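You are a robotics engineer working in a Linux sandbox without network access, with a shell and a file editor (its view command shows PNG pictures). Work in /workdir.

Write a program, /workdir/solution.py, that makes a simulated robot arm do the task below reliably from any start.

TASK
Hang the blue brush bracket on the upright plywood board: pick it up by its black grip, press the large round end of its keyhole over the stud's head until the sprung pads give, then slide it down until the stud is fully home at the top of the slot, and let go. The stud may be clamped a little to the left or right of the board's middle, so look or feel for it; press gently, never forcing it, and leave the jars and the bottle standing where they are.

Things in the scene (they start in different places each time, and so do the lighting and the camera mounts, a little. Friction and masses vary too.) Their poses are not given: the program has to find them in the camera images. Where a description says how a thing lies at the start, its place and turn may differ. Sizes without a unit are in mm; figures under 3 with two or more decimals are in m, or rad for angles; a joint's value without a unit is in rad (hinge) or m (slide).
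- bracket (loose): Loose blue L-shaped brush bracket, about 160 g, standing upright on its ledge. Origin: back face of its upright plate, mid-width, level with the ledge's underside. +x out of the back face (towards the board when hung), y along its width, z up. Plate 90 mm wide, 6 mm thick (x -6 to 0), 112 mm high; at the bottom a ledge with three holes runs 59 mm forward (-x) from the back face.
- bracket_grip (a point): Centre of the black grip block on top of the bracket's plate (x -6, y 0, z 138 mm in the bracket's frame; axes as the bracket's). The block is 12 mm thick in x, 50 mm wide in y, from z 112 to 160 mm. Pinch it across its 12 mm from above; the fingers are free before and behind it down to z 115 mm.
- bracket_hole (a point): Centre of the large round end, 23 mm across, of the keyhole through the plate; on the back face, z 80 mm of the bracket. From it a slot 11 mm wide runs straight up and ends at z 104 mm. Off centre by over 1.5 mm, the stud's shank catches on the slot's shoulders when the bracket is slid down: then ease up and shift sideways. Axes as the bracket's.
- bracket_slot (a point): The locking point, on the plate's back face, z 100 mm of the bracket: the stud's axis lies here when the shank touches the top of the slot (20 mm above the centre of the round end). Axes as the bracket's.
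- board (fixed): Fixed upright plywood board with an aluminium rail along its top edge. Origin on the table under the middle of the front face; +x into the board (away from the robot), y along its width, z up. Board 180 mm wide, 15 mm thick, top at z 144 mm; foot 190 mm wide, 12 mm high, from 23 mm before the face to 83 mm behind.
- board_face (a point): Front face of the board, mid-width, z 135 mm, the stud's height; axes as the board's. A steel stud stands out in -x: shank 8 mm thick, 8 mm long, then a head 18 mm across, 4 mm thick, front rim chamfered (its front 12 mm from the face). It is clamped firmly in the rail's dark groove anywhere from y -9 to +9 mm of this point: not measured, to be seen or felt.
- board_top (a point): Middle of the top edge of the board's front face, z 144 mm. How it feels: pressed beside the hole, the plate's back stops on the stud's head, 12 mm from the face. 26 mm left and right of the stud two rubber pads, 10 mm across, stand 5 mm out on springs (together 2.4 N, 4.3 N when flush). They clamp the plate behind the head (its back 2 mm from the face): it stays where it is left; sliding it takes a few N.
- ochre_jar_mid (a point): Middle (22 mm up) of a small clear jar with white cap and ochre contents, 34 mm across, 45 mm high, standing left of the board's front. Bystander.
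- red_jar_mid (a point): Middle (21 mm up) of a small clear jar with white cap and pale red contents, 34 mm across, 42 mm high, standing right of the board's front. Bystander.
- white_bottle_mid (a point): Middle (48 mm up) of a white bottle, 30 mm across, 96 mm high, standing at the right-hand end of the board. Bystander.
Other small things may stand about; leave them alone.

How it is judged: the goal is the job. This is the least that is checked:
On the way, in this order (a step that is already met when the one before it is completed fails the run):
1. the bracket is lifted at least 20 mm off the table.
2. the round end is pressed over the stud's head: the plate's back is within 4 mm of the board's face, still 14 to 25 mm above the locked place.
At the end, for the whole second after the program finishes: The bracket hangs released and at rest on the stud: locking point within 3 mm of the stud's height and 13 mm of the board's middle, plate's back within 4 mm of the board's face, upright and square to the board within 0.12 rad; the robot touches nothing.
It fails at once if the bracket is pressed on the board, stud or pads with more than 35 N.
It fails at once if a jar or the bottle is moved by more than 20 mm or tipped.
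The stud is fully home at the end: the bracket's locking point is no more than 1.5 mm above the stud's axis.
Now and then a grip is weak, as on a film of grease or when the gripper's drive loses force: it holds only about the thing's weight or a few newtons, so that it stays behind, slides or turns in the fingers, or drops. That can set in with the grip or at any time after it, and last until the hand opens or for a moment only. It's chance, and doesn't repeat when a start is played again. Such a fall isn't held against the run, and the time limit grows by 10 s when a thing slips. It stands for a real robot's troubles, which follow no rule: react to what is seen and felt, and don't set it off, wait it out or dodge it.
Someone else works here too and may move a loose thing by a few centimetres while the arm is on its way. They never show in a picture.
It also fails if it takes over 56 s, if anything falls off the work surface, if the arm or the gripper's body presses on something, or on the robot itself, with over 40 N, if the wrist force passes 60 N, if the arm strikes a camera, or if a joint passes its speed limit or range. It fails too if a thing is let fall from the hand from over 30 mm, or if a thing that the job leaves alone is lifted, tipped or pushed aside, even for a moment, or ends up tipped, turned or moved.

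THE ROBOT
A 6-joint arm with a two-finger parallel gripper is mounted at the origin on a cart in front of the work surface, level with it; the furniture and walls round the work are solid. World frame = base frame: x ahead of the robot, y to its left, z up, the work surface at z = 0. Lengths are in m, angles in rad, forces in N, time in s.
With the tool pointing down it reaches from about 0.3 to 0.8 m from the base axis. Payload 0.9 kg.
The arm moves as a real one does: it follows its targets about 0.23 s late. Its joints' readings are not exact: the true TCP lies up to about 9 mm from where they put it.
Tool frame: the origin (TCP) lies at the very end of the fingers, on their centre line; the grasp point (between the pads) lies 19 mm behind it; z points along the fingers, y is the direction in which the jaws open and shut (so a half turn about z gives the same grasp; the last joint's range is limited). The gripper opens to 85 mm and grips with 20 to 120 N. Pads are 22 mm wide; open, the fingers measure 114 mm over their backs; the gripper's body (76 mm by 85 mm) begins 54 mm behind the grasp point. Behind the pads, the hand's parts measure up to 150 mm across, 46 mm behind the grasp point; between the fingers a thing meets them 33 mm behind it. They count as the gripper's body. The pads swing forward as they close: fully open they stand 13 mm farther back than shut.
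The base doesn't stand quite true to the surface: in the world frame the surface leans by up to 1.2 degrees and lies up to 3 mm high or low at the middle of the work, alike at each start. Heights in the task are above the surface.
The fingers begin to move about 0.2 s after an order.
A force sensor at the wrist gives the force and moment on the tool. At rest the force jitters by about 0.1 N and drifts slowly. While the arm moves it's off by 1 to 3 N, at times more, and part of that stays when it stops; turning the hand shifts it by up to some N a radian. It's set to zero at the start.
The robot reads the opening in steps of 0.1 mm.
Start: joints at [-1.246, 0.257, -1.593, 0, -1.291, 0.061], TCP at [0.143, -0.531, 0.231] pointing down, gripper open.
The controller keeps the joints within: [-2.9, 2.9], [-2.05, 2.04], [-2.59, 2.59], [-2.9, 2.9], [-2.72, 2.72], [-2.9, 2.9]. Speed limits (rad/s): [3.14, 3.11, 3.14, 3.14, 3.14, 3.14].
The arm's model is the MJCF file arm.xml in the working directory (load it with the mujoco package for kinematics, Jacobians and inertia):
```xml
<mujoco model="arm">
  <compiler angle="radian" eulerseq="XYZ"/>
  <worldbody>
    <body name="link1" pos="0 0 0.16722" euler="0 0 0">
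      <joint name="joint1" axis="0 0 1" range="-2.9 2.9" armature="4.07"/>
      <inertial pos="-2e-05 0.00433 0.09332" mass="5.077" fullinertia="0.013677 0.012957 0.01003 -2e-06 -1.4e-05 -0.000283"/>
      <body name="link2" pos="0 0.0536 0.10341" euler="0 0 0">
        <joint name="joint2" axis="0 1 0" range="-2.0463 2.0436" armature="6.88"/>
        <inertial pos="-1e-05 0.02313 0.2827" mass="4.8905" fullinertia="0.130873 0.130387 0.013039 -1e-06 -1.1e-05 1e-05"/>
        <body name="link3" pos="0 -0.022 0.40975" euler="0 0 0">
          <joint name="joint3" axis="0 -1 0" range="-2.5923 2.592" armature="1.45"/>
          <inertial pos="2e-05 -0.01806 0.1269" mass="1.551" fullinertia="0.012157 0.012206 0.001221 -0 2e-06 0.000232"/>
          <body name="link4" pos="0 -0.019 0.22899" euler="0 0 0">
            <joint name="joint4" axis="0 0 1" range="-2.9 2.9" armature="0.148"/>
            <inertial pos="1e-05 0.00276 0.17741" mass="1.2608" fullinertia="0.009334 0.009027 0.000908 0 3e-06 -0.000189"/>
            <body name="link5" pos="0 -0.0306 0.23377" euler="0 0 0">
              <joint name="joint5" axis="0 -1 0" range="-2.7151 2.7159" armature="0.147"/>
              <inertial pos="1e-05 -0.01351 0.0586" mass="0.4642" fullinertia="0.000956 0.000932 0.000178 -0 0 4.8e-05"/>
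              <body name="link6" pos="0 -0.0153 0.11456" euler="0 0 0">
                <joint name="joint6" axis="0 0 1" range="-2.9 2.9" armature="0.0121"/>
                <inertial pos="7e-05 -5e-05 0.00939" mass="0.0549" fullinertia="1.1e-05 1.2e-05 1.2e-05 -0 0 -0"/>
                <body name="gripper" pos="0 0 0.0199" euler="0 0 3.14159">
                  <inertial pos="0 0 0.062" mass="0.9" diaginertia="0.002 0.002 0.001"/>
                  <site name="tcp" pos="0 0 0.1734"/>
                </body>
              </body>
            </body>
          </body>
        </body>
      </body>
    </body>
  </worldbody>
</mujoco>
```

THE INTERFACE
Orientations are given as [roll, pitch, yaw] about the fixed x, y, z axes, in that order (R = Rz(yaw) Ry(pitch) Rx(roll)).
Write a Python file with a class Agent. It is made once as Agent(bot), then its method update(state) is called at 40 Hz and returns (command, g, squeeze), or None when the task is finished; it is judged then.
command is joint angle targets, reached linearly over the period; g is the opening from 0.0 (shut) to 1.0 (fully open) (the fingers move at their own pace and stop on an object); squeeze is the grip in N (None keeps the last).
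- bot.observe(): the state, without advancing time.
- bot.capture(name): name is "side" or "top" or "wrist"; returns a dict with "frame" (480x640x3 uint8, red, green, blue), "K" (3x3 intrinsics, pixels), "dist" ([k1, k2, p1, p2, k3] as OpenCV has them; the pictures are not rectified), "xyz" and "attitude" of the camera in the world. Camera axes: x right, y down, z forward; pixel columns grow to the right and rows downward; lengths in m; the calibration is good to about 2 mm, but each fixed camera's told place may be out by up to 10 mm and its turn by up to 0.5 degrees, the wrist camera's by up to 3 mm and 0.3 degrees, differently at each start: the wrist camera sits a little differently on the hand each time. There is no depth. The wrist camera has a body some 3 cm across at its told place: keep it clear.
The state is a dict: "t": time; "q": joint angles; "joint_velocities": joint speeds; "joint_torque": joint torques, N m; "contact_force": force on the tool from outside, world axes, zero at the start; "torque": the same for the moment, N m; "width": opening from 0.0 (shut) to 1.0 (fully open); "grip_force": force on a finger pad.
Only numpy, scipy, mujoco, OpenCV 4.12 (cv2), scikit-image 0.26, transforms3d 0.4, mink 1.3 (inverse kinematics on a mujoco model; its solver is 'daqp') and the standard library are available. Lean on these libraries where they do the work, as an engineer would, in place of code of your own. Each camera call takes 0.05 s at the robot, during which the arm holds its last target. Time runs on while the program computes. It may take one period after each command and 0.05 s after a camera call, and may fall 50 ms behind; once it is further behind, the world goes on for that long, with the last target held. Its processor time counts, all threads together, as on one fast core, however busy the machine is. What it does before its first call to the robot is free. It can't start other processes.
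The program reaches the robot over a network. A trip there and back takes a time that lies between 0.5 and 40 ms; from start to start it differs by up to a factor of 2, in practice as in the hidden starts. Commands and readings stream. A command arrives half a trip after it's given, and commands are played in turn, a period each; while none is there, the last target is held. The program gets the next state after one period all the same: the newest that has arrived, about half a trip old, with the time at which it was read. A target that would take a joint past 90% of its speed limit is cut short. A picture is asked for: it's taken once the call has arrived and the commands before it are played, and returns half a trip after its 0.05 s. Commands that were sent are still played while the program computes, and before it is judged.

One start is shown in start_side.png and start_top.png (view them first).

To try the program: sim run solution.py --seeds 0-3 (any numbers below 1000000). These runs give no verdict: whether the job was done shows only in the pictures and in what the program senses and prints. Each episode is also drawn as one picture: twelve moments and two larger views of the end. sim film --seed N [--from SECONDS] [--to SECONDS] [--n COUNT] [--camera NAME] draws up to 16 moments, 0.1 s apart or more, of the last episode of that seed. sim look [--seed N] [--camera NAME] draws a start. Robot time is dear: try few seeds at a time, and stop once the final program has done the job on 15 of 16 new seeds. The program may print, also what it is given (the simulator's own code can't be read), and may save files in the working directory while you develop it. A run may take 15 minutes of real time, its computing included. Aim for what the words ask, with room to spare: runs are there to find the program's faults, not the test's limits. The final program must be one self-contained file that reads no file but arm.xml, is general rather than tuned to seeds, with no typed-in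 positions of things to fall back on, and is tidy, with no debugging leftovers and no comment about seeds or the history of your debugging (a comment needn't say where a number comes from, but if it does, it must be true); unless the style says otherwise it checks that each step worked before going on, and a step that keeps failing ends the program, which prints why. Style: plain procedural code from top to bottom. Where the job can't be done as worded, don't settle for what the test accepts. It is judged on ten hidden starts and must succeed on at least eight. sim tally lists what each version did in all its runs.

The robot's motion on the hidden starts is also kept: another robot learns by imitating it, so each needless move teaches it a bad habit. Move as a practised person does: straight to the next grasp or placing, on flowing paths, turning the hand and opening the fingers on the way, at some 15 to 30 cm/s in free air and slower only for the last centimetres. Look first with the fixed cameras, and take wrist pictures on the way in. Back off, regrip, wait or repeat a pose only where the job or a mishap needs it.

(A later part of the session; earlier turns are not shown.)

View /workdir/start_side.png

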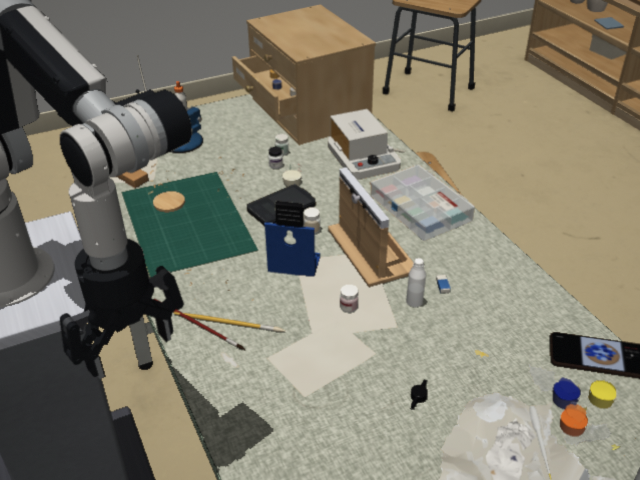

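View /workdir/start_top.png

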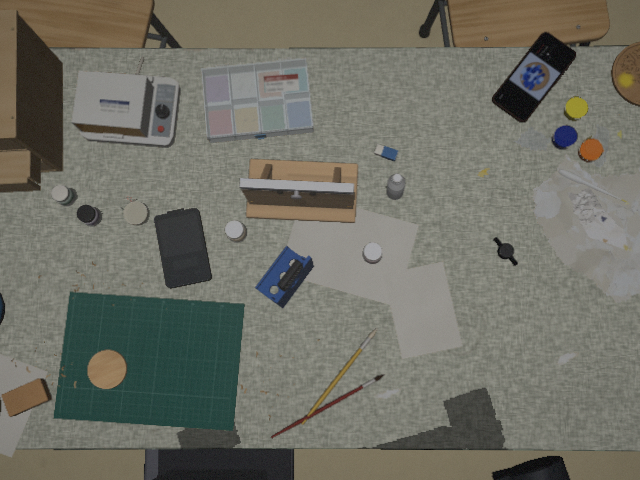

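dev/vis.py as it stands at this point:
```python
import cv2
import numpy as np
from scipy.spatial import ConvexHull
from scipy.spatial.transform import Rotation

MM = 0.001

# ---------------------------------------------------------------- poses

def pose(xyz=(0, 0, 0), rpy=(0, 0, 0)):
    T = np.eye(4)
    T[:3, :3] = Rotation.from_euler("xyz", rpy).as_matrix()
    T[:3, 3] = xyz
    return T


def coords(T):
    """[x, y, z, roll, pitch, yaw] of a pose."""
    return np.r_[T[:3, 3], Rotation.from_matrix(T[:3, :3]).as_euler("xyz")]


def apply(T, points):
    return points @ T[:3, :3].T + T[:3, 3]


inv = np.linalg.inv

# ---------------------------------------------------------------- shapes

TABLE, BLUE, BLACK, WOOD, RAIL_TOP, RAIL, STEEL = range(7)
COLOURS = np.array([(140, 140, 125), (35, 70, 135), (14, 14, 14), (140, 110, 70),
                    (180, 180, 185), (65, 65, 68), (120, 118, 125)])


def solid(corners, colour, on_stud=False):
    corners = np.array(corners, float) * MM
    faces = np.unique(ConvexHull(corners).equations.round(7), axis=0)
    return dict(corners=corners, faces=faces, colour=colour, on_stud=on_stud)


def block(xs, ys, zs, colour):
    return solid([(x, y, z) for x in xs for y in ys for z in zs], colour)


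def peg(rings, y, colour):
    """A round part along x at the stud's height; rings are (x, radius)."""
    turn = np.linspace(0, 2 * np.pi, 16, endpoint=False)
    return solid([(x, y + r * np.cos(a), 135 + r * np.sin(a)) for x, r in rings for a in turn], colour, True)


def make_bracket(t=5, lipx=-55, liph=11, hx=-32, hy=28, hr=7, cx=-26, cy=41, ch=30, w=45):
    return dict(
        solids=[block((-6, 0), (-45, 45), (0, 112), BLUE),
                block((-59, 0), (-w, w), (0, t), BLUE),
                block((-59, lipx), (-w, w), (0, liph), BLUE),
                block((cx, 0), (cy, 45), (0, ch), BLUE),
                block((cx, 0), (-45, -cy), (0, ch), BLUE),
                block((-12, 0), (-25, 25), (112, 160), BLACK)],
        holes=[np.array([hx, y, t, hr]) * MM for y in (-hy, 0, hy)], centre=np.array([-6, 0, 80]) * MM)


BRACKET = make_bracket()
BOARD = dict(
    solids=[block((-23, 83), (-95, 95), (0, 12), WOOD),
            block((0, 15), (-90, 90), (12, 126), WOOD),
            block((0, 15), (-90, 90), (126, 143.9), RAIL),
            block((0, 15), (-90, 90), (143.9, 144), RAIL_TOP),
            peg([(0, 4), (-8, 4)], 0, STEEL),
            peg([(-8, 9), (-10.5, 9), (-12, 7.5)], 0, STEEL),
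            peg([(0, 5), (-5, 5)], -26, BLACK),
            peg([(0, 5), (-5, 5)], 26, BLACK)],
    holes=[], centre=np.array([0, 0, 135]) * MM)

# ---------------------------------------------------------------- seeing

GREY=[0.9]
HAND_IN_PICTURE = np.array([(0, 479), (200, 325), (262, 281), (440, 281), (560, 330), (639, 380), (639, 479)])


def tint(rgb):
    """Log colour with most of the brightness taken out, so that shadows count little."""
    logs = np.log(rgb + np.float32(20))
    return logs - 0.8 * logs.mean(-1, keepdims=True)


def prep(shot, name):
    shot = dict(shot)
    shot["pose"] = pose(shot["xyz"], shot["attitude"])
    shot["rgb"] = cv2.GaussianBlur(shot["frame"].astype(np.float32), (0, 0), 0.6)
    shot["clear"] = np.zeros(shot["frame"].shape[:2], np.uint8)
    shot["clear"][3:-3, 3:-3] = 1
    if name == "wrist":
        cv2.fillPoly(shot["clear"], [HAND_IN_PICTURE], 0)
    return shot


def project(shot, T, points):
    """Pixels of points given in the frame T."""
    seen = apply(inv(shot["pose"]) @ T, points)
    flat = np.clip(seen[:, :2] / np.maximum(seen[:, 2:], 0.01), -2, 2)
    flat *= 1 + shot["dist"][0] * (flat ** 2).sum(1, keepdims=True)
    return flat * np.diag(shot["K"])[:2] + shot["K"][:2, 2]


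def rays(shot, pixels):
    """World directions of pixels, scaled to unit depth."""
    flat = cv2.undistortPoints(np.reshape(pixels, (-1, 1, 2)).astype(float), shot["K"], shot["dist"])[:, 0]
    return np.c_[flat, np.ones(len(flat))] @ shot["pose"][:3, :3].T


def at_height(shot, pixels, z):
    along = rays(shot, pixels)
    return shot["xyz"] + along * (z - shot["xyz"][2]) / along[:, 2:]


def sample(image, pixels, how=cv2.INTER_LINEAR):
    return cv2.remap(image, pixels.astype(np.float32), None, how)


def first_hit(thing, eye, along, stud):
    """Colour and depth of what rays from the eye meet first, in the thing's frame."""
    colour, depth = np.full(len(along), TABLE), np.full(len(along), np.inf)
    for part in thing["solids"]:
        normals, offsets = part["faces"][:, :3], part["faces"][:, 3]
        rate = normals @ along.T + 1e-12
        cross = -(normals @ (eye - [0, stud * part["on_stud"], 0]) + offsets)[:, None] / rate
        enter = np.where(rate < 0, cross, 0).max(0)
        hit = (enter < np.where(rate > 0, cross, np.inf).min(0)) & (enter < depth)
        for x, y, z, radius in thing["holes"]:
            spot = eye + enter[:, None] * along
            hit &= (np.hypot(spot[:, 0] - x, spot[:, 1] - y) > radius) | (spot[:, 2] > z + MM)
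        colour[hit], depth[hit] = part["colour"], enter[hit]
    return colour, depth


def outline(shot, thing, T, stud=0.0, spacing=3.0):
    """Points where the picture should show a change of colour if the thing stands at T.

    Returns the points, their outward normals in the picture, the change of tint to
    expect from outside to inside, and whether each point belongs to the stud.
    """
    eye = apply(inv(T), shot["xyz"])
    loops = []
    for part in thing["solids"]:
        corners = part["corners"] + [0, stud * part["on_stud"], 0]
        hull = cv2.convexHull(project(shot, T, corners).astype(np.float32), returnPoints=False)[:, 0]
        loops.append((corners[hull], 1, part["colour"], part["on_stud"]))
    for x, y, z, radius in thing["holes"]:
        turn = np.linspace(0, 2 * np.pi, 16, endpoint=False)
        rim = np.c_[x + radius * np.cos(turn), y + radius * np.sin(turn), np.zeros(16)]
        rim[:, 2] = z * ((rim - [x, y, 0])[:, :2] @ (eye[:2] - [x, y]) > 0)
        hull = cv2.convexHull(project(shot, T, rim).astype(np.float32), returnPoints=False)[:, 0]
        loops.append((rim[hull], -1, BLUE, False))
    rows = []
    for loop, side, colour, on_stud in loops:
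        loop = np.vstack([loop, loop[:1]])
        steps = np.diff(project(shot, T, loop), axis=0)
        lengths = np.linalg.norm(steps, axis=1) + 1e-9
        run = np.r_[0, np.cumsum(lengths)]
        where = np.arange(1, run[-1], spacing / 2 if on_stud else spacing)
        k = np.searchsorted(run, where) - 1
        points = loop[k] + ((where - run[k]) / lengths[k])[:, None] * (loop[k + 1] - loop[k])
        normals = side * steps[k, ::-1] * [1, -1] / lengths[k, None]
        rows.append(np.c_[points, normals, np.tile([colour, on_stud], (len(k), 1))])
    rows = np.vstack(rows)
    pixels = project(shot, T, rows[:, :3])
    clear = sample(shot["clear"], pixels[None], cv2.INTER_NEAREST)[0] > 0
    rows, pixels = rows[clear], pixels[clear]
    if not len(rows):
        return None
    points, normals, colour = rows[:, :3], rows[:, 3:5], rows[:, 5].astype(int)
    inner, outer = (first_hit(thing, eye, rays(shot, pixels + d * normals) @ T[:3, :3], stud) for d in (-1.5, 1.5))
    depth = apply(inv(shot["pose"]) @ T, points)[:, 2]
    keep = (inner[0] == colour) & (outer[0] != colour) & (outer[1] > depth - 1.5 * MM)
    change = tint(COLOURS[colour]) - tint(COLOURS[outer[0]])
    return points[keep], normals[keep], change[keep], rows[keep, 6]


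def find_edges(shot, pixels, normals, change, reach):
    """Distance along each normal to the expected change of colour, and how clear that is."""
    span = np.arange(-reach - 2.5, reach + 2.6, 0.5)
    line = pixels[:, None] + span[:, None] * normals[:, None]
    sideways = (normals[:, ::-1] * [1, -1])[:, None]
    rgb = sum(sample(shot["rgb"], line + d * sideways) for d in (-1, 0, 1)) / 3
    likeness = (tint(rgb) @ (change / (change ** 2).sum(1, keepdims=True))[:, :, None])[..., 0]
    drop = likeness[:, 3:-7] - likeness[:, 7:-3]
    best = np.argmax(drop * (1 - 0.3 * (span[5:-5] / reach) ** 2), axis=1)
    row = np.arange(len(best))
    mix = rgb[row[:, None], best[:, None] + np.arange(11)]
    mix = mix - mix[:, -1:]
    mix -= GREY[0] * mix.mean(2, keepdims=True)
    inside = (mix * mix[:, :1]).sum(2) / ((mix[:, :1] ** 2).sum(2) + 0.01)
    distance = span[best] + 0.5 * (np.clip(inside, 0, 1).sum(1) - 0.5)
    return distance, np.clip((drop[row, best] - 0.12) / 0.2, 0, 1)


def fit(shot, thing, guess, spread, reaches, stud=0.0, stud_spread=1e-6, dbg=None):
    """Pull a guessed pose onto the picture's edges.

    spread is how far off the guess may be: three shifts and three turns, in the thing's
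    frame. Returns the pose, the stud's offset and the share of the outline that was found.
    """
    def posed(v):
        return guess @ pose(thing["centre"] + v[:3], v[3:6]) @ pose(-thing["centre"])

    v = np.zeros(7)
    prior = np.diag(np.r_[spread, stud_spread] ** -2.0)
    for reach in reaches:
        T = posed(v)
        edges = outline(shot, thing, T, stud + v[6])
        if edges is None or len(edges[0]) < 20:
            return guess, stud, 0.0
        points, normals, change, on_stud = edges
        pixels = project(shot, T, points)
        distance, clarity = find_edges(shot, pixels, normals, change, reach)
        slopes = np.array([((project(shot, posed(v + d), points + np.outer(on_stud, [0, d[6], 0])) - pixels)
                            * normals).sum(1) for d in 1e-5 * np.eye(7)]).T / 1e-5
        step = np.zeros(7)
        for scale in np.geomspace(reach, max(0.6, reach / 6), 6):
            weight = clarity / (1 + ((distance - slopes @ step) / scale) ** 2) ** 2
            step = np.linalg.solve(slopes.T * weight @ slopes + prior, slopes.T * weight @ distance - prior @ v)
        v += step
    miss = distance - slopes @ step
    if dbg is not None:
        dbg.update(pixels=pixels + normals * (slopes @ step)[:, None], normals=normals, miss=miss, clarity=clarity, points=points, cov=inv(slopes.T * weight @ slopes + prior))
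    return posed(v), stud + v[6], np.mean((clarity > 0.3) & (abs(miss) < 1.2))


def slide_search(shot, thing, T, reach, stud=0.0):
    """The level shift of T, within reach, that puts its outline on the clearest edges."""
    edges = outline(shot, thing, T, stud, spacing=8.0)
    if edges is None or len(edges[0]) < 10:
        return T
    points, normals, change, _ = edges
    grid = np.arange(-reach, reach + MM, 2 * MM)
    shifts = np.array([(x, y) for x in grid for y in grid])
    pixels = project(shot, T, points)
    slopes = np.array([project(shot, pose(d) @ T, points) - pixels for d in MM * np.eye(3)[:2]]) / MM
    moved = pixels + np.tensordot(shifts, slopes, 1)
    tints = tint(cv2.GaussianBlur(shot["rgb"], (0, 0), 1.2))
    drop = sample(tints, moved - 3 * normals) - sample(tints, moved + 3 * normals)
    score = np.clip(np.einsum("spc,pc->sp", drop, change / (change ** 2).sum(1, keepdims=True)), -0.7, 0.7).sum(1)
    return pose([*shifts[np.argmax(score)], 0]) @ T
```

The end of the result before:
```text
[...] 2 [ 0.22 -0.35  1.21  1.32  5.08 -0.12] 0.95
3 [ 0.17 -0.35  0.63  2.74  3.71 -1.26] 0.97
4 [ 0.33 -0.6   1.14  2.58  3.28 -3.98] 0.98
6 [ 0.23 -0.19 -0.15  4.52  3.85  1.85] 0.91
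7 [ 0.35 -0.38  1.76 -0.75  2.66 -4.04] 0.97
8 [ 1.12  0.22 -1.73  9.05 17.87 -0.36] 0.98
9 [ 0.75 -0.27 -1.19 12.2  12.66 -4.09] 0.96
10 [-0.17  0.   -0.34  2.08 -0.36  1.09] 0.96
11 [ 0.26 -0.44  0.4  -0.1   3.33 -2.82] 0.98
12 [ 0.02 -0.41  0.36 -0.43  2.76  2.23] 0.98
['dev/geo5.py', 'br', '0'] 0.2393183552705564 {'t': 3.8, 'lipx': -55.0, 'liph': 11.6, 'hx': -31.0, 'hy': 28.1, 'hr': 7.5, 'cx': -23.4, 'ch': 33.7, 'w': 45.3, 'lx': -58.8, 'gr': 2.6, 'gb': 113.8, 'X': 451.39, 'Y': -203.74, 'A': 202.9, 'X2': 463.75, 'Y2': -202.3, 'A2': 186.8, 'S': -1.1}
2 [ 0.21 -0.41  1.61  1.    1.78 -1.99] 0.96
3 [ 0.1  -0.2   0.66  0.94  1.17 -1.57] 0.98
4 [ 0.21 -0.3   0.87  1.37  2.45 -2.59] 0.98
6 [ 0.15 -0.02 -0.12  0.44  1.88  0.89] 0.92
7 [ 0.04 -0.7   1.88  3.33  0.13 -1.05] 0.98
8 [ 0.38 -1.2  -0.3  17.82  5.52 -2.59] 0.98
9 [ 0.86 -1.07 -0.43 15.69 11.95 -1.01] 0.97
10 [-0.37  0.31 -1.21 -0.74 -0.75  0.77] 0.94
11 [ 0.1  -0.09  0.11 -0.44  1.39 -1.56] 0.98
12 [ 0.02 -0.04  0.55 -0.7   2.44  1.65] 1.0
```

```bash
cd /workdir; cat > solution.py <<'E'
"""Hang the blue brush bracket on the stud of the plywood board.

The top camera finds bracket and board roughly. The wrist camera then measures both by
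fitting their outlines to its pictures; as it sees the two in the same picture, the errors
of the arm and of the camera's mount cancel. Pressing and sliding are ended by feel.

Units are m, rad, N and s, but the shapes are written in mm. Poses are 4x4 matrices. The
"hand" frame is the tool frame turned over: origin at the fingertips, z up, jaws along y.
"""
from collections import deque
from types import SimpleNamespace

import cv2
import mink
import mujoco
import numpy as np
from numpy.linalg import inv, norm
from scipy.spatial import ConvexHull
from scipy.spatial.transform import Rotation

MM = 0.001
PERIOD = 1 / 40
LAG = 0.23                  # how late the arm follows its targets
SPEED = 0.30                # top speed in free air
TURN_RATE = 2.0             # top rate of turning the hand
WRIST_RANGE = 2.75          # usable range of the last joint
SQUEEZE = 80.0
FULL_OPENING = 85 * MM
OPENING = 50 * MM
TRIES = 4

GRASP = np.array([-6, 0, 122]) * MM     # the fingertips in the bracket's frame
HOLE_Z, SLOT_Z, STUD_Z = 80 * MM, 100 * MM, 135 * MM
SLOT_LENGTH = SLOT_Z - HOLE_Z


class Failure(Exception):
    """The job cannot be finished; the message says why."""


class Slip(Exception):
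    """The bracket is not firmly in the fingers; the message says how that showed."""


# ------------------------------------------------------------------ poses

def pose(xyz=(0, 0, 0), rpy=(0, 0, 0)):
    T = np.eye(4)
    T[:3, :3] = Rotation.from_euler("xyz", rpy).as_matrix()
    T[:3, 3] = xyz
    return T


def coords(T):
    """[x, y, z, roll, pitch, yaw] of a pose."""
    return np.r_[T[:3, 3], Rotation.from_matrix(T[:3, :3]).as_euler("xyz")]


def apply(T, points):
    return points @ T[:3, :3].T + T[:3, 3]


def wrap(angle):
    return (angle + np.pi) % (2 * np.pi) - np.pi


# ------------------------------------------------------------------ shapes
# Things are sets of convex solids. Sizes that the task leaves out (the ledge's holes, lip
# and cheeks, the rail's depth, rounded edges) were measured in wrist pictures.

TABLE, BLUE, BLACK, WOOD, RAIL_TOP, RAIL, STEEL = range(7)
COLOURS = np.array([(140, 140, 125), (35, 70, 135), (14, 14, 14), (140, 110, 70),
                    (180, 180, 185), (65, 65, 68), (120, 118, 125)])
CIRCLE = np.array([(np.cos(a), np.sin(a)) for a in np.arange(16) * np.pi / 8])


def solid(corners, colour, on_stud=False):
    corners = np.unique(corners, axis=0) * MM
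    faces = np.unique(ConvexHull(corners).equations.round(7), axis=0)
    return SimpleNamespace(corners=corners, faces=faces, colour=colour, on_stud=on_stud)


def block(xs, ys, zs, colour, bevel=0.0):
    box = np.array([(x, y, z) for x in xs for y in ys for z in zs])
    inward = np.sign(box.mean(0) - box)
    return solid(np.vstack([box + bevel * inward * (1 - axis) for axis in np.eye(3)]), colour)


def peg(rings, y, colour):
    """A round part along x at the stud's height, which moves with the stud; rings are (x, radius)."""
    return solid([(x, y + r * c, STUD_Z / MM + r * s) for x, r in rings for c, s in CIRCLE], colour, True)


BRACKET = SimpleNamespace(
    solids=[block((-6, 0), (-45, 45), (0, 112), BLUE),
            block((-59, 0), (-45, 45), (0, 4.4), BLUE),
            block((-59, -55.5), (-45, 45), (0, 12), BLUE),
            block((-24, 0), (41, 45), (0, 33), BLUE),
            block((-24, 0), (-45, -41), (0, 33), BLUE),
            block((-12, 0), (-25, 25), (113, 160), BLACK, bevel=2.6)],
    holes=np.array([(-31, y, 4.4, 7.9) for y in (-28.2, 0, 28.2)]) * MM,    # x, y, top, radius
    centre=np.array([0, 0, HOLE_Z]))
BOARD = SimpleNamespace(
    solids=[block((-22.3, 81.8), (-95, 95), (0, 12), WOOD),
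            block((0, 15), (-90, 90), (12, 129), WOOD),
            block((0, 15), (-90.3, 90.3), (129, 143.9), RAIL),
            block((0, 15), (-90.3, 90.3), (143.9, 144), RAIL_TOP),
            peg([(0, 4), (-8, 4)], 0, STEEL),
            peg([(-8, 9), (-10.5, 9), (-12, 7.5)], 0, STEEL),
            peg([(0, 4.8), (-4.5, 4.8)], -26, BLACK),
            peg([(0, 4.8), (-4.5, 4.8)], 26, BLACK)],
    holes=[],
    centre=np.array([0, 0, STUD_Z]))
HAND_IN_PICTURE = np.array([(0, 479), (200, 325), (262, 281), (440, 281), (560, 330), (639, 380), (639, 479)])


# ------------------------------------------------------------------ seeing

def photograph(bot, name):
    raw = bot.capture(name)
    clear = np.zeros(raw["frame"].shape[:2], np.uint8)
    clear[3:-3, 3:-3] = 1
    if name == "wrist":
        cv2.fillPoly(clear, [HAND_IN_PICTURE], 0)
    camera = pose(raw["xyz"], raw["attitude"])
    return SimpleNamespace(rgb=cv2.GaussianBlur(raw["frame"].astype(np.float32), (0, 0), 0.6), clear=clear,
                           K=raw["K"], dist=raw["dist"], camera=camera, view=inv(camera), eye=camera[:3, 3])


def project(shot, T, points):
    """Pixels of points given in the frame T."""
    seen = apply(shot.view @ T, points)
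    flat = np.clip(seen[:, :2] / np.maximum(seen[:, 2:], 0.01), -2, 2)
    flat *= 1 + shot.dist[0] * (flat ** 2).sum(1, keepdims=True)
    return flat * np.diag(shot.K)[:2] + shot.K[:2, 2]


def rays(shot, pixels):
    """World directions of pixels, scaled to unit depth."""
    flat = cv2.undistortPoints(np.reshape(pixels, (-1, 1, 2)).astype(float), shot.K, shot.dist)[:, 0]
    return np.c_[flat, np.ones(len(flat))] @ shot.camera[:3, :3].T


def at_height(shot, pixels, z):
    along = rays(shot, pixels)
    return shot.eye + along * (z - shot.eye[2]) / along[:, 2:]


def sample(image, pixels, how=cv2.INTER_LINEAR):
    return cv2.remap(image, pixels.astype(np.float32), None, how)


def hue(colour):
    """A colour with most of its brightness taken out, so that shading counts little."""
    return colour @ (np.eye(3, dtype=np.float32) - np.float32(0.8 / 3))


def tint(rgb):
    return hue(np.log(rgb + np.float32(20)))


def hull(shot, T, points):
    """Those of the points that lie on their outline in the picture, in order."""
    return points[cv2.convexHull(project(shot, T, points).astype(np.float32), returnPoints=False)[:, 0]]


def first_hit(thing, stud, eye, along):
    """Colour and depth of what rays from the eye meet first, in the thing's frame."""
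    colour, depth = np.full(len(along), TABLE), np.full(len(along), np.inf)
    for part in thing.solids:
        normals, offsets = part.faces[:, :3], part.faces[:, 3]
        rate = normals @ along.T + 1e-12
        cross = -(normals @ (eye - [0, stud * part.on_stud, 0]) + offsets)[:, None] / rate
        enter = (cross * (rate < 0)).max(0)
        hit = (enter < (cross + 1e18 * (rate < 0)).min(0)) & (enter < depth)
        spot = eye + enter[:, None] * along
        for x, y, top, radius in thing.holes:
            hit &= (np.hypot(spot[:, 0] - x, spot[:, 1] - y) > radius) | (spot[:, 2] > top + MM)
        colour[hit], depth[hit] = part.colour, enter[hit]
    return colour, depth


def outline(shot, thing, T, stud, spacing):
    """Points where the picture should change colour if the thing stands at T.

    Returns the points, their outward normals in the picture, the change of tint from outside
    to inside (divided by its squared size), and which of the points move with the stud.
    """
    eye = apply(inv(T), shot.eye)
    loops = [(part.corners + [0, stud * part.on_stud, 0], 1, part.colour, part.on_stud) for part in thing.solids]
    for x, y, top, radius in thing.holes:
        near_side = CIRCLE @ (eye[:2] - [x, y]) > 0
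        loops.append((np.c_[[x, y] + radius * CIRCLE, top * near_side], -1, BLUE, False))
    rows = []
    for corners, side, colour, on_stud in loops:
        loop = hull(shot, T, corners)
        loop = np.vstack([loop, loop[:1]])
        steps = np.diff(project(shot, T, loop), axis=0)
        lengths = norm(steps, axis=1) + 1e-9
        run = np.r_[0, np.cumsum(lengths)]
        where = np.arange(1, run[-1], spacing / 2 if on_stud else spacing)
        k = np.searchsorted(run, where) - 1
        points = loop[k] + ((where - run[k]) / lengths[k])[:, None] * (loop[k + 1] - loop[k])
        normals = side * steps[k, ::-1] * [1, -1] / lengths[k, None]
        rows.append(np.c_[points, normals, np.tile([colour, on_stud], (len(k), 1))])
    rows = np.vstack(rows)
    if len(rows):
        rows = rows[sample(shot.clear, project(shot, T, rows[:, :3])[None], cv2.INTER_NEAREST)[0] > 0]
    if not len(rows):
        return [], [], [], []
    points, normals, colour = rows[:, :3], rows[:, 3:5], rows[:, 5].astype(int)
    pixels = project(shot, T, points)
    inside, _ = first_hit(thing, stud, eye, rays(shot, pixels - 1.5 * normals) @ T[:3, :3])
    outside, depth = first_hit(thing, stud, eye, rays(shot, pixels + 1.5 * normals) @ T[:3, :3])
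    keep = (inside == colour) & (outside != colour) & (depth > apply(shot.view @ T, points)[:, 2] - 1.5 * MM)
    change = tint(COLOURS[colour[keep]]) - tint(COLOURS[outside[keep]])
    return points[keep], normals[keep], change / (change ** 2).sum(1, keepdims=True), rows[keep, 6]


def find_edges(shot, pixels, normals, change, reach):
    """Distance along each normal to the expected change of colour, and how clear it is (0 to 1)."""
    span = np.arange(-reach - 2.5, reach + 2.6, 0.5)
    line = pixels[:, None] + span[:, None] * normals[:, None]
    sideways = (normals[:, ::-1] * [1, -1])[:, None]
    rgb = sum(sample(shot.rgb, line + d * sideways) for d in (-1, 0, 1)) / 3
    likeness = (tint(rgb) @ change[:, :, None])[..., 0]
    drop = likeness[:, 3:-7] - likeness[:, 7:-3]
    best = np.argmax(drop * (1 - 0.3 * (span[5:-5] / reach) ** 2), axis=1)
    row = np.arange(len(best))
    # The edge's exact place follows from how the colours of its two sides mix across it.
    mix = hue(rgb[row[:, None], best[:, None] + np.arange(11)])
    mix = mix - mix[:, -1:]
    inside = (mix * mix[:, :1]).sum(2) / ((mix[:, :1] ** 2).sum(2) + 0.01)
    distance = span[best] + 0.5 * (np.clip(inside, 0, 1).sum(1) - 0.5)
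    return distance, np.clip((drop[row, best] - 0.12) / 0.2, 0, 1)


def fit(shot, thing, guess, spread, reaches, stud=0.0, stud_spread=1e-6):
    """Pull a guessed pose onto the picture's edges, looking `reaches` pixels far in turn.

    `spread` is how far off the guess may be: three shifts and three turns in the thing's frame.
    Returns the pose, the stud's offset and the share of the outline that was found.
    """
    def posed(v):
        return guess @ pose(thing.centre + v[:3], v[3:6]) @ pose(-thing.centre)

    v = np.zeros(7)
    prior = np.diag(np.r_[spread, stud_spread] ** -2.0)
    for reach in reaches:
        T = posed(v)
        points, normals, change, on_stud = outline(shot, thing, T, stud + v[6], 3 if reach < 3 else 5)
        if len(points) < 20:
            return guess, stud, 0.0
        pixels = project(shot, T, points)
        distance, clarity = find_edges(shot, pixels, normals, change, reach)
        nudged = [project(shot, posed(v + d), points + np.outer(on_stud, [0, d[6], 0])) for d in 1e-5 * np.eye(7)]
        slopes = ((nudged - pixels) * normals).sum(2).T / 1e-5
        step = np.zeros(7)
        for scale in np.geomspace(reach, max(0.7, reach / 6), 6):
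            weighted = slopes.T * clarity / (1 + ((distance - slopes @ step) / scale) ** 2) ** 2
            step = np.linalg.solve(weighted @ slopes + prior, weighted @ distance - prior @ v)
        v += step
    return posed(v), stud + v[6], np.mean((clarity > 0.3) & (abs(distance - slopes @ step) < 1.2))


def shift_onto_edges(shot, thing, T, stud, reach):
    """T after the level shift, within reach, that puts its outline on the clearest edges."""
    points, normals, change, _ = outline(shot, thing, T, stud, 10)
    if len(points) < 20:
        return T
    grid = np.arange(-reach, reach + MM, 2 * MM)
    shifts = np.array([(x, y) for x in grid for y in grid])
    pixels = project(shot, T, points)
    slopes = np.array([project(shot, pose(d) @ T, points) - pixels for d in MM * np.eye(3)[:2]]) / MM
    moved = pixels + np.tensordot(shifts, slopes, 1)
    tints = tint(cv2.GaussianBlur(shot.rgb, (0, 0), 1.2))
    drop = sample(tints, moved - 3 * normals) - sample(tints, moved + 3 * normals)
    score = np.clip(np.einsum("spc,pc->sp", drop, change), -0.7, 0.7).sum(1)
    return pose([*shifts[np.argmax(score)], 0]) @ T


def paint_bracket(shot, T, grip=0, shrink=1):
    """The bracket's silhouette: 1 where it is blue, and `grip` where it is black."""
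    image = np.zeros(np.array(shot.clear.shape) // shrink, np.uint8)
    for part in BRACKET.solids:
        corners = (16 / shrink * project(shot, T, part.corners)).astype(np.int32)
        cv2.fillConvexPoly(image, cv2.convexHull(corners), 1 if part.colour == BLUE else grip, shift=4)
    return image & shot.clear[::shrink, ::shrink]


def centroid(mask):
    moments = cv2.moments(mask)
    return np.array([moments["m10"], moments["m01"]]) / max(moments["m00"], 1)


def match_bracket(shot, poses, shift):
    """The pose whose silhouette is most like the largest blue patch; each may be shifted level onto it."""
    red, green, blue = cv2.split(shot.rgb[::2, ::2])
    patch = (blue - np.maximum(red, green) > 0.06 * (red + green + blue + 40)) & (shot.clear[::2, ::2] > 0)
    patch = cv2.medianBlur(patch.astype(np.uint8), 3)
    _, labels = cv2.connectedComponents(cv2.dilate(patch, np.ones((5, 5))))
    patch &= labels == np.argmax(np.bincount(labels[patch > 0], minlength=1))
    middle = centroid(patch)
    scored, offset = [], np.zeros(3)
    for T in poses:
        for _ in range(2 if shift else 0):
            drawn = paint_bracket(shot, pose(offset) @ T, shrink=2)
            now = 2 * centroid(drawn) if drawn.any() else project(shot, pose(offset) @ T, np.zeros((1, 3)))[0]
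            seen, drawn = at_height(shot, [2 * middle, now], T[2, 3] + 20 * MM)
            offset = offset + seen - drawn
        T = pose(offset) @ T
        scored.append((np.count_nonzero(paint_bracket(shot, T, shrink=2) != patch), T))
    return min(scored, key=lambda entry: entry[0])[1]


def find_standing_bracket(shot, guess, spread):
    """The bracket standing on the table, turned as guessed or else any way; None if it isn't seen so."""
    for turns in ((0, -0.15, 0.15), np.arange(32) * np.pi / 16):
        T = match_bracket(shot, [guess @ pose(rpy=(0, 0, a)) for a in turns], shift=True)
        T, _, found = fit(shot, BRACKET, T, spread, (8, 4, 2.5, 2))
        if found > 0.72:
            return T
    return None


def find_board(shot):
    """The board in the top picture, sought among wood-coloured patches of its foot's size."""
    red, green, blue = cv2.split(shot.rgb)
    warmth = cv2.GaussianBlur((red - blue) / (red + green + blue + 20), (0, 0), 1)
    wood = (warmth > np.median(warmth[::4, ::4]) + 0.04).astype(np.uint8)
    wood = cv2.morphologyEx(wood, cv2.MORPH_OPEN, np.ones((5, 5)))
    wood = cv2.morphologyEx(wood, cv2.MORPH_CLOSE, np.ones((17, 17)))
    guesses = []
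    for contour in cv2.findContours(wood, cv2.RETR_EXTERNAL, cv2.CHAIN_APPROX_SIMPLE)[0]:
        (x, y), (a, b), degrees = cv2.minAreaRect(at_height(shot, contour, 12 * MM)[:, :2].astype(np.float32))
        yaw = np.radians(degrees) + (np.pi / 2 if a > b else 0)
        if np.cos(yaw - np.arctan2(y, x)) < 0:
            yaw += np.pi
        misfit = abs(min(a, b) - 106 * MM) + abs(max(a, b) - 190 * MM)
        guesses.append((misfit, pose((x, y, 0), (0, 0, yaw)) @ pose((-30 * MM, 0, 0))))
    for _, T in sorted(guesses, key=lambda entry: entry[0])[:3]:
        T = shift_onto_edges(shot, BOARD, T, 0.0, 16 * MM)
        T, stud, found = fit(shot, BOARD, T, ROUGH, (6, 4, 2.5), 0.0, 9 * MM)
        if found > 0.6:
            return T, stud
    raise Failure("the board is not to be seen in the top picture")


# How far off a guess may be (shifts, then turns).
ROUGH = (0.02, 0.02, 0.001, 0.005, 0.005, 0.2)      # on the table, for a fixed camera
LOOSE = (0.01, 0.01, 0.01, 0.03, 0.03, 0.1)         # first seen by the wrist camera
CLOSE = (0.002, 0.002, 0.002, 0.01, 0.01, 0.02)     # seen by the wrist camera a moment ago
IN_HAND = (0.005, 0.005, 0.005, 0.05, 0.03, 0.05)


# ------------------------------------------------------------------ moving
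# The hand's target is a sum of smooth moves. A move may start before the last has ended,
# which rounds corners and lets a picture correct a move that is under way.

TURN_OVER = pose(rpy=(np.pi, 0, 0))


def hand_now(arm):
    arm.reading.update(arm.state["q"])
    return arm.reading.get_transform_frame_to_world("tcp", "site").as_matrix() @ TURN_OVER


def hand_coords(T):
    """Coordinates of a hand pose, with the yaw that the last joint reaches without a full turn."""
    x = coords(T)
    bearing = np.arctan2(x[1], x[0])
    x[5] = bearing + wrap(x[5] - bearing)
    return x


def goal_pose(arm):
    return pose(arm.goal[:3], arm.goal[3:])


def move(arm, hand, speed=SPEED, least=0.3):
    """Start a move from the present goal to this hand pose; returns how long it takes."""
    goal = hand_coords(hand)
    step = goal - arm.goal
    seconds = max(np.pi / 2 * norm(step[:3]) / speed, np.pi / 2 * norm(step[3:]) / TURN_RATE, least)
    arm.moves.append((step, arm.clock, seconds))
    arm.goal = goal
    return seconds


def shift(arm, by, speed=SPEED, least=0.3):
    return move(arm, pose(by) @ goal_pose(arm), speed, least)


def time_left(arm):
    return max([start + seconds - arm.clock for _, start, seconds in arm.moves], default=0.0)


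def halt(arm):
    """Drop all moves and stay where the hand is."""
    arm.moves = []
    arm.goal = hand_coords(hand_now(arm))


def tick(arm):
    """Send one period's command."""
    arm.clock += PERIOD
    arm.moves = [entry for entry in arm.moves if entry[1] + entry[2] > arm.clock]
    x = arm.goal - sum(step * (1 + np.cos(np.pi * (arm.clock - start) / seconds)) / 2
                       for step, start, seconds in arm.moves)
    arm.task.set_target(mink.SE3.from_matrix(pose(x[:3], x[3:]) @ TURN_OVER))
    for _ in range(2):
        arm.solution.integrate_inplace(mink.solve_ik(arm.solution, [arm.task], 1.0, "daqp", 1e-6), 1.0)
    if norm(arm.task.compute_error(arm.solution)) > 0.002 or abs(arm.solution.q[5]) > 2.88:
        raise Failure("the hand's path leaves the arm's reach")
    yield arm.solution.q.copy(), arm.opening / FULL_OPENING, SQUEEZE
    arm.forces.append(np.array(arm.state["contact_force"]))


def force(arm, samples=2):
    return np.mean(list(arm.forces)[-samples:], axis=0)


def width(arm):
    return arm.state["width"] * FULL_OPENING


def feel_grip(arm):
    if width(arm) < 8 * MM:
        raise Slip("the fingers have shut")
    if arm.state["grip_force"] < SQUEEZE / 2:
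        raise Slip(f"the grip has fallen to {arm.state['grip_force']:.0f} N")


def run(arm, seconds, check=None):
    """Let the moves run on for a while, calling `check` after every period."""
    for _ in range(round(seconds / PERIOD)):
        yield from tick(arm)
        if check:
            check(arm)


def start_arm(bot):
    model = mujoco.MjModel.from_xml_path("arm.xml")
    arm = SimpleNamespace(bot=bot, state=None, reading=mink.Configuration(model), solution=mink.Configuration(model),
                          task=mink.FrameTask("tcp", "site", position_cost=1.0, orientation_cost=1.0),
                          clock=0.0, moves=[], opening=FULL_OPENING, forces=deque(maxlen=8))
    arm.state = bot.observe()
    arm.solution.update(arm.state["q"])
    halt(arm)
    arm.hand_in_camera = photograph(bot, "wrist").view @ hand_now(arm)
    return arm


# ------------------------------------------------------------------ the job
# `scene` holds what is known: the poses of board and bracket, the stud's offset along the
# board, and `held`, the bracket's pose in the hand.

def say(arm, text):
    print(f"{arm.state['t']:5.1f} s  {text}")


def bracket_at(scene, gap, rise, aside=0.0):
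    """The bracket's pose square to the board, `gap` from its face and `rise` above the locked place."""
    return scene.board @ pose((-gap, scene.stud + aside, STUD_Z - SLOT_Z + rise))


def hand_at(scene, gap, rise, aside=0.0):
    return bracket_at(scene, gap, rise, aside) @ inv(scene.held)


def placing(scene, bracket):
    """Gap, rise and sideways offset of the keyhole, for a pose of the bracket."""
    x, y, z = apply(inv(scene.board) @ bracket, np.array([0, 0, HOLE_Z + SLOT_LENGTH / 2]))
    return -x, z + SLOT_LENGTH / 2 - STUD_Z, y - scene.stud


def choose_grasp(arm, scene):
    """Of the two ways round to pinch the grip, the one that turns the hand least and stays in range."""
    options = []
    for turn in (-np.pi / 2, np.pi / 2):
        grasp = pose(GRASP, (0, 0, turn))
        stops = [hand_coords(T @ grasp) for T in (scene.bracket, bracket_at(scene, 0, 0))]
        wrist = max(abs(x[5] - np.arctan2(x[1], x[0])) for x in stops)
        turning = abs(stops[0][5] - arm.goal[5]) + abs(stops[1][5] - stops[0][5])
        options.append((turning + 100 * max(wrist - (WRIST_RANGE - 0.2), 0), grasp))
    return min(options, key=lambda entry: entry[0])[1]


def look_at_standing(arm, scene):
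    """Measure the standing bracket with the wrist camera; returns how far its grip is from where it was thought."""
    shot = photograph(arm.bot, "wrist")
    bracket = find_standing_bracket(shot, scene.bracket, LOOSE)
    if bracket is None:
        return np.inf
    off = norm(apply(bracket, GRASP) - apply(scene.bracket, GRASP))
    scene.bracket = bracket
    return off


def look_at_held(arm, scene):
    """Measure the bracket in the hand; returns the picture, with the bracket masked, and how far it has slid."""
    shot = photograph(arm.bot, "wrist")
    hand = shot.camera @ arm.hand_in_camera
    bracket, _, found = fit(shot, BRACKET, hand @ scene.held, IN_HAND, (8, 4, 2.5, 2))
    if found < 0.75:
        slid = [hand @ scene.held @ pose(GRASP + [0, 0, z], (roll, 0, 0)) @ pose(-GRASP)
                for z in np.arange(-30, 13, 6) * MM for roll in np.arange(-4, 5) * 0.12]
        bracket, _, found = fit(shot, BRACKET, match_bracket(shot, slid, shift=False), LOOSE, (8, 4, 2.5, 2))
    if found < 0.6:
        raise Slip("the bracket is not to be seen in the fingers")
    ends = np.array([(0, 0, 0), GRASP])
    slide = norm(apply(bracket, ends) - apply(hand @ scene.held, ends), axis=1).max()
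    scene.bracket, scene.held = bracket, inv(hand) @ bracket
    shot.clear[cv2.dilate(paint_bracket(shot, bracket, grip=1), np.ones((9, 9))) > 0] = 0
    return shot, slide


def look_at_board(shot, scene, first):
    """Measure board and stud in a wrist picture; returns whether they were found."""
    if first:
        guess = shift_onto_edges(shot, BOARD, scene.board, scene.stud, 30 * MM)
        board, stud, found = fit(shot, BOARD, guess, LOOSE, (10, 5, 2.5), scene.stud, 3 * MM)
    else:
        board, stud, found = fit(shot, BOARD, scene.board, CLOSE, (5, 2.5, 2), scene.stud, 1 * MM)
    if found > 0.6:
        scene.board, scene.stud = board, stud
    return found > 0.6


def pick(arm, scene):
    """Reach for the standing bracket, correcting by wrist pictures, and close on its grip."""
    grasp = choose_grasp(arm, scene)
    above = pose((0, 0, 75 * MM))
    arm.opening = OPENING
    seconds = move(arm, above @ scene.bracket @ grasp)
    yield from run(arm, seconds - 0.15)
    for _ in range(TRIES):
        off = look_at_standing(arm, scene)
        if off < 6 * MM:
            break
        if off < np.inf:
            move(arm, above @ scene.bracket @ grasp, 0.15)
        yield from run(arm, time_left(arm))
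    else:
        raise Failure("the wrist camera finds no standing bracket under the hand")
    seconds = move(arm, scene.bracket @ grasp, 0.15)
    yield from run(arm, seconds / 2)
    off = look_at_standing(arm, scene)
    move(arm, scene.bracket @ grasp, 0.1)
    yield from run(arm, time_left(arm))
    arm.opening = 0.0
    for _ in range(round(1.5 / PERIOD)):
        yield from tick(arm)
        if arm.state["grip_force"] > 0.8 * SQUEEZE and width(arm) < 14 * MM:
            break
    scene.held = inv(grasp)


def carry(arm, scene):
    entry = SLOT_LENGTH
    seconds = shift(arm, (0, 0, 62 * MM), 0.2)
    yield from run(arm, seconds * 0.8, feel_grip)
    _, slide = look_at_held(arm, scene)
    say(arm, f"slide {slide*1000:.1f} held {coords(scene.held).round(4)}")
    gap = max(placing(scene, scene.bracket)[0], 90 * MM)
    seconds = move(arm, hand_at(scene, gap, entry + 7 * MM), 0.25)
    yield from run(arm, seconds * 0.6, feel_grip)
    move(arm, hand_at(scene, 50 * MM, entry + 7 * MM), 0.2, seconds * 0.4 + 0.2)
    yield from run(arm, time_left(arm) - 0.1, feel_grip)
    for first, gap in ((True, 34 * MM), (False, 19 * MM), (False, 18 * MM)):
        shot, slide = look_at_held(arm, scene)
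        ok = look_at_board(shot, scene, first)
        say(arm, f"slide {slide*1000:.1f} {ok} {np.round(placing(scene, scene.bracket),4)} board {coords(scene.board).round(4)} {scene.stud:.4f} held {coords(scene.held).round(4)}")
        move(arm, hand_at(scene, gap, entry), 0.08)
        yield from run(arm, time_left(arm), feel_grip)


def experiment(arm, scene):
    def report():
        shot, slide = look_at_held(arm, scene)
        ok = look_at_board(shot, scene, False)
        say(arm, f"slide {slide*1000:.1f} {ok} {np.round(placing(scene, scene.bracket),4)} board {coords(scene.board).round(4)} {scene.stud:.4f} held {coords(scene.held).round(4)}")
    yield from run(arm, 0.3)
    zero = force(arm, 8)
    R = scene.board[:3, :3]
    held = scene.held
    for axis, sign, limit, far in ((0, 1, 10, 23), (2, -1, 10, 25)):
        for i in range(int(far / 0.2)):
            arm.goal[:3] += sign * R[:, axis] * 0.2 * MM
            yield from tick(arm)
            f = (force(arm, 1) - zero) @ R
            if i % 3 == 0 or abs(f[axis]) > 6:
                print(np.round(np.array(placing(scene, hand_now(arm) @ held)) * 1000, 1), f.round(1), round(arm.state['grip_force']))
            if -sign * f[axis] > limit:
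                break
        arm.goal[:3] -= sign * R[:, axis] * 8 * MM * LAG
        for i in range(16):
            yield from tick(arm)
            if i % 2 == 0:
                print(' >', np.round(np.array(placing(scene, hand_now(arm) @ held)) * 1000, 1), ((force(arm, 1) - zero) @ R).round(1))
        report()
    arm.opening = 35 * MM
    yield from run(arm, 0.6)
    report()
    yield from run(arm, shift(arm, (0, 0, 0.06), 0.15) + 0.3)
    report()


def job(arm):
    top = photograph(arm.bot, "top")
    scene = SimpleNamespace(bracket=find_standing_bracket(top, pose(at_height(top, top.K[:2, 2], 0)[0]), ROUGH))
    if scene.bracket is None:
        raise Failure("no standing bracket is to be seen in the top picture")
    scene.board, scene.stud = find_board(top)
    yield from pick(arm, scene)
    yield from carry(arm, scene)
    yield from experiment(arm, scene)


class Agent:
    def __init__(self, bot):
        self.arm = start_arm(bot)
        self.steps = job(self.arm)

    def update(self, state):
        self.arm.state = state
        try:
            return next(self.steps, None)
        except (Failure, Slip) as why:
            say(self.arm, f"giving up: {why}")
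            return None
E
cat > dev/tail.py <<'E'


# ---- development wrapper
import pickle as _pk, time as _tm, traceback as _tb
np.set_printoptions(suppress=True, linewidth=220)
_Agent = Agent
_REC = dict(shots=[], log=[], fits=[])
_fit = fit
def fit(shot, thing, guess, spread, reaches, stud=0.0, stud_spread=1e-6):
    r = _fit(shot, thing, guess, spread, reaches, stud, stud_spread)
    _REC['fits'].append((len(_REC['shots']) - 1, 'br' if thing is BRACKET else 'bo', guess, spread, reaches, stud, stud_spread, r))
    return r
class _Bot:
    def __init__(s, b): s.b = b
    def observe(s): return s.b.observe()
    def capture(s, n):
        d = s.b.capture(n); _REC['shots'].append(dict(d, name=n, k=len(_REC['log']))); return d
class Agent(_Agent):
    def __init__(s, bot): super().__init__(_Bot(bot))
    def update(s, st):
        try: r = super().update(st)
        except Exception: _tb.print_exc(file=__import__('sys').stdout); r = None
        _REC['log'].append((st, r))
        if r is None or np.linalg.norm(st['contact_force']) > 30 and not _REC.get('dumped'):
            _REC['dumped'] = True
            k = int(_REC['shots'][1]['frame'].sum()) % 100000
            print('ID', k, 'found', [(f[0], f[1], round(float(f[-1][2]), 2)) for f in _REC['fits']])
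            _pk.dump(_REC, open(f'/workdir/data/run_{k}.pkl', 'wb'))
        return r
E
cat > dev/go.sh <<'E'
#!/bin/bash
# usage: go.sh seeds [extra.py]
cd /workdir; cat solution.py $2 dev/tail.py > dev/wrapped.py
sim run dev/wrapped.py --seeds $1 | tee /tmp/out.txt
awk '/^seed [0-9]+:/{s=$2; gsub(":","",s)} $1=="ID"{printf "mv data/run_%s.pkl data/r%s.pkl 2>/dev/null\n",$2,s}' /tmp/out.txt | sh
E
chmod +x dev/go.sh
cat > dev/off.py <<'E'
import sys,pickle,glob,time;sys.path.insert(0,'.')
from solution import *
import solution as S
np.set_printoptions(precision=3,suppress=True,linewidth=200)
class B:
    def __init__(s,d): s.d=d
    def capture(s,n): return s.d
def shot_of(d,n=None): return photograph(B(d),n or d['name'])
if __name__=='__main__':
  f0=S.fit
  def f1(*a):
      r=f0(*a);print(round(r[2],2),end=' ');return r
  S.fit=f1
  for f in sorted(glob.glob('data/s*.pkl')):
    top=shot_of(pickle.load(open(f,'rb'))['top'],'top');t=time.process_time()
    T=find_standing_bracket(top,pose(at_height(top,top.K[:2,2],0)[0]),ROUGH);t1=time.process_time();U,s=find_board(top)
    print(f,coords(T)[[0,1,5]],coords(U)[[0,1,5]],round(s*1000,1),round(t1-t,3),round(time.process_time()-t1,3),coords(inv(U)@T)[[0,1,5]])
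E
OMP_NUM_THREADS=1 python dev/off.py
```

```text
0.15 0.99 0.98 data/s00.pkl [ 0.524 -0.165  1.225] [ 0.616 -0.236 -0.299] 6.2 0.04 0.016 [-0.108  0.041  1.524]
0.15 0.99 0.86 data/s01.pkl [ 0.425 -0.25  -1.349] [ 0.587 -0.217  0.127] -3.4 0.038 0.015 [-0.165 -0.012 -1.476]
0.15 0.99 0.95 data/s02.pkl [ 0.497 -0.315 -1.16 ] [ 0.605 -0.33  -0.26 ] 1.8 0.038 0.014 [-0.108 -0.014 -0.9  ]
0.19 0.97 0.95 data/s03.pkl [ 0.427 -0.24   1.414] [ 0.574 -0.386 -0.034] -5.8 0.037 0.014 [-0.152  0.14   1.449]
0.95 0.96 data/s04.pkl [ 0.452 -0.201  0.17 ] [ 0.544 -0.276 -0.271] 2.5 0.011 0.014 [-0.109  0.048  0.441]
0.99 0.92 data/s05.pkl [ 0.46  -0.235 -0.696] [ 0.581 -0.243 -0.176] -7.6 0.011 0.014 [-0.12  -0.014 -0.52 ]
0.14 0.86 0.79 data/s06.pkl [ 0.474 -0.286  0.836] [ 0.571 -0.331 -0.127] 9.3 0.037 0.014 [-0.102  0.033  0.963]
0.15 0.98 0.95 data/s07.pkl [ 0.473 -0.412 -1.114] [ 0.603 -0.33  -0.194] -3.3 0.037 0.014 [-0.112 -0.105 -0.921]
0.69 0.96 0.98 data/s08.pkl [ 0.401 -0.298 -2.718] [ 0.553 -0.323  0.052] 6.8 0.037 0.014 [-0.151  0.033 -2.77 ]
0.31 0.96 0.92 data/s09.pkl [ 0.469 -0.143  1.624] [ 0.635 -0.288  0.046] 4.2 0.037 0.014 [-0.159  0.153  1.578]
0.16 0.95 0.93 data/s10.pkl [ 0.427 -0.277 -1.841] [ 0.589 -0.379 -0.235] -0.1 0.037 0.014 [-0.181  0.062 -1.606]
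0.73 0.96 data/s11.pkl [ 0.435 -0.247  0.067] [ 0.544 -0.329 -0.192] 5.8 0.011 0.014 [-0.123  0.06   0.259]
```

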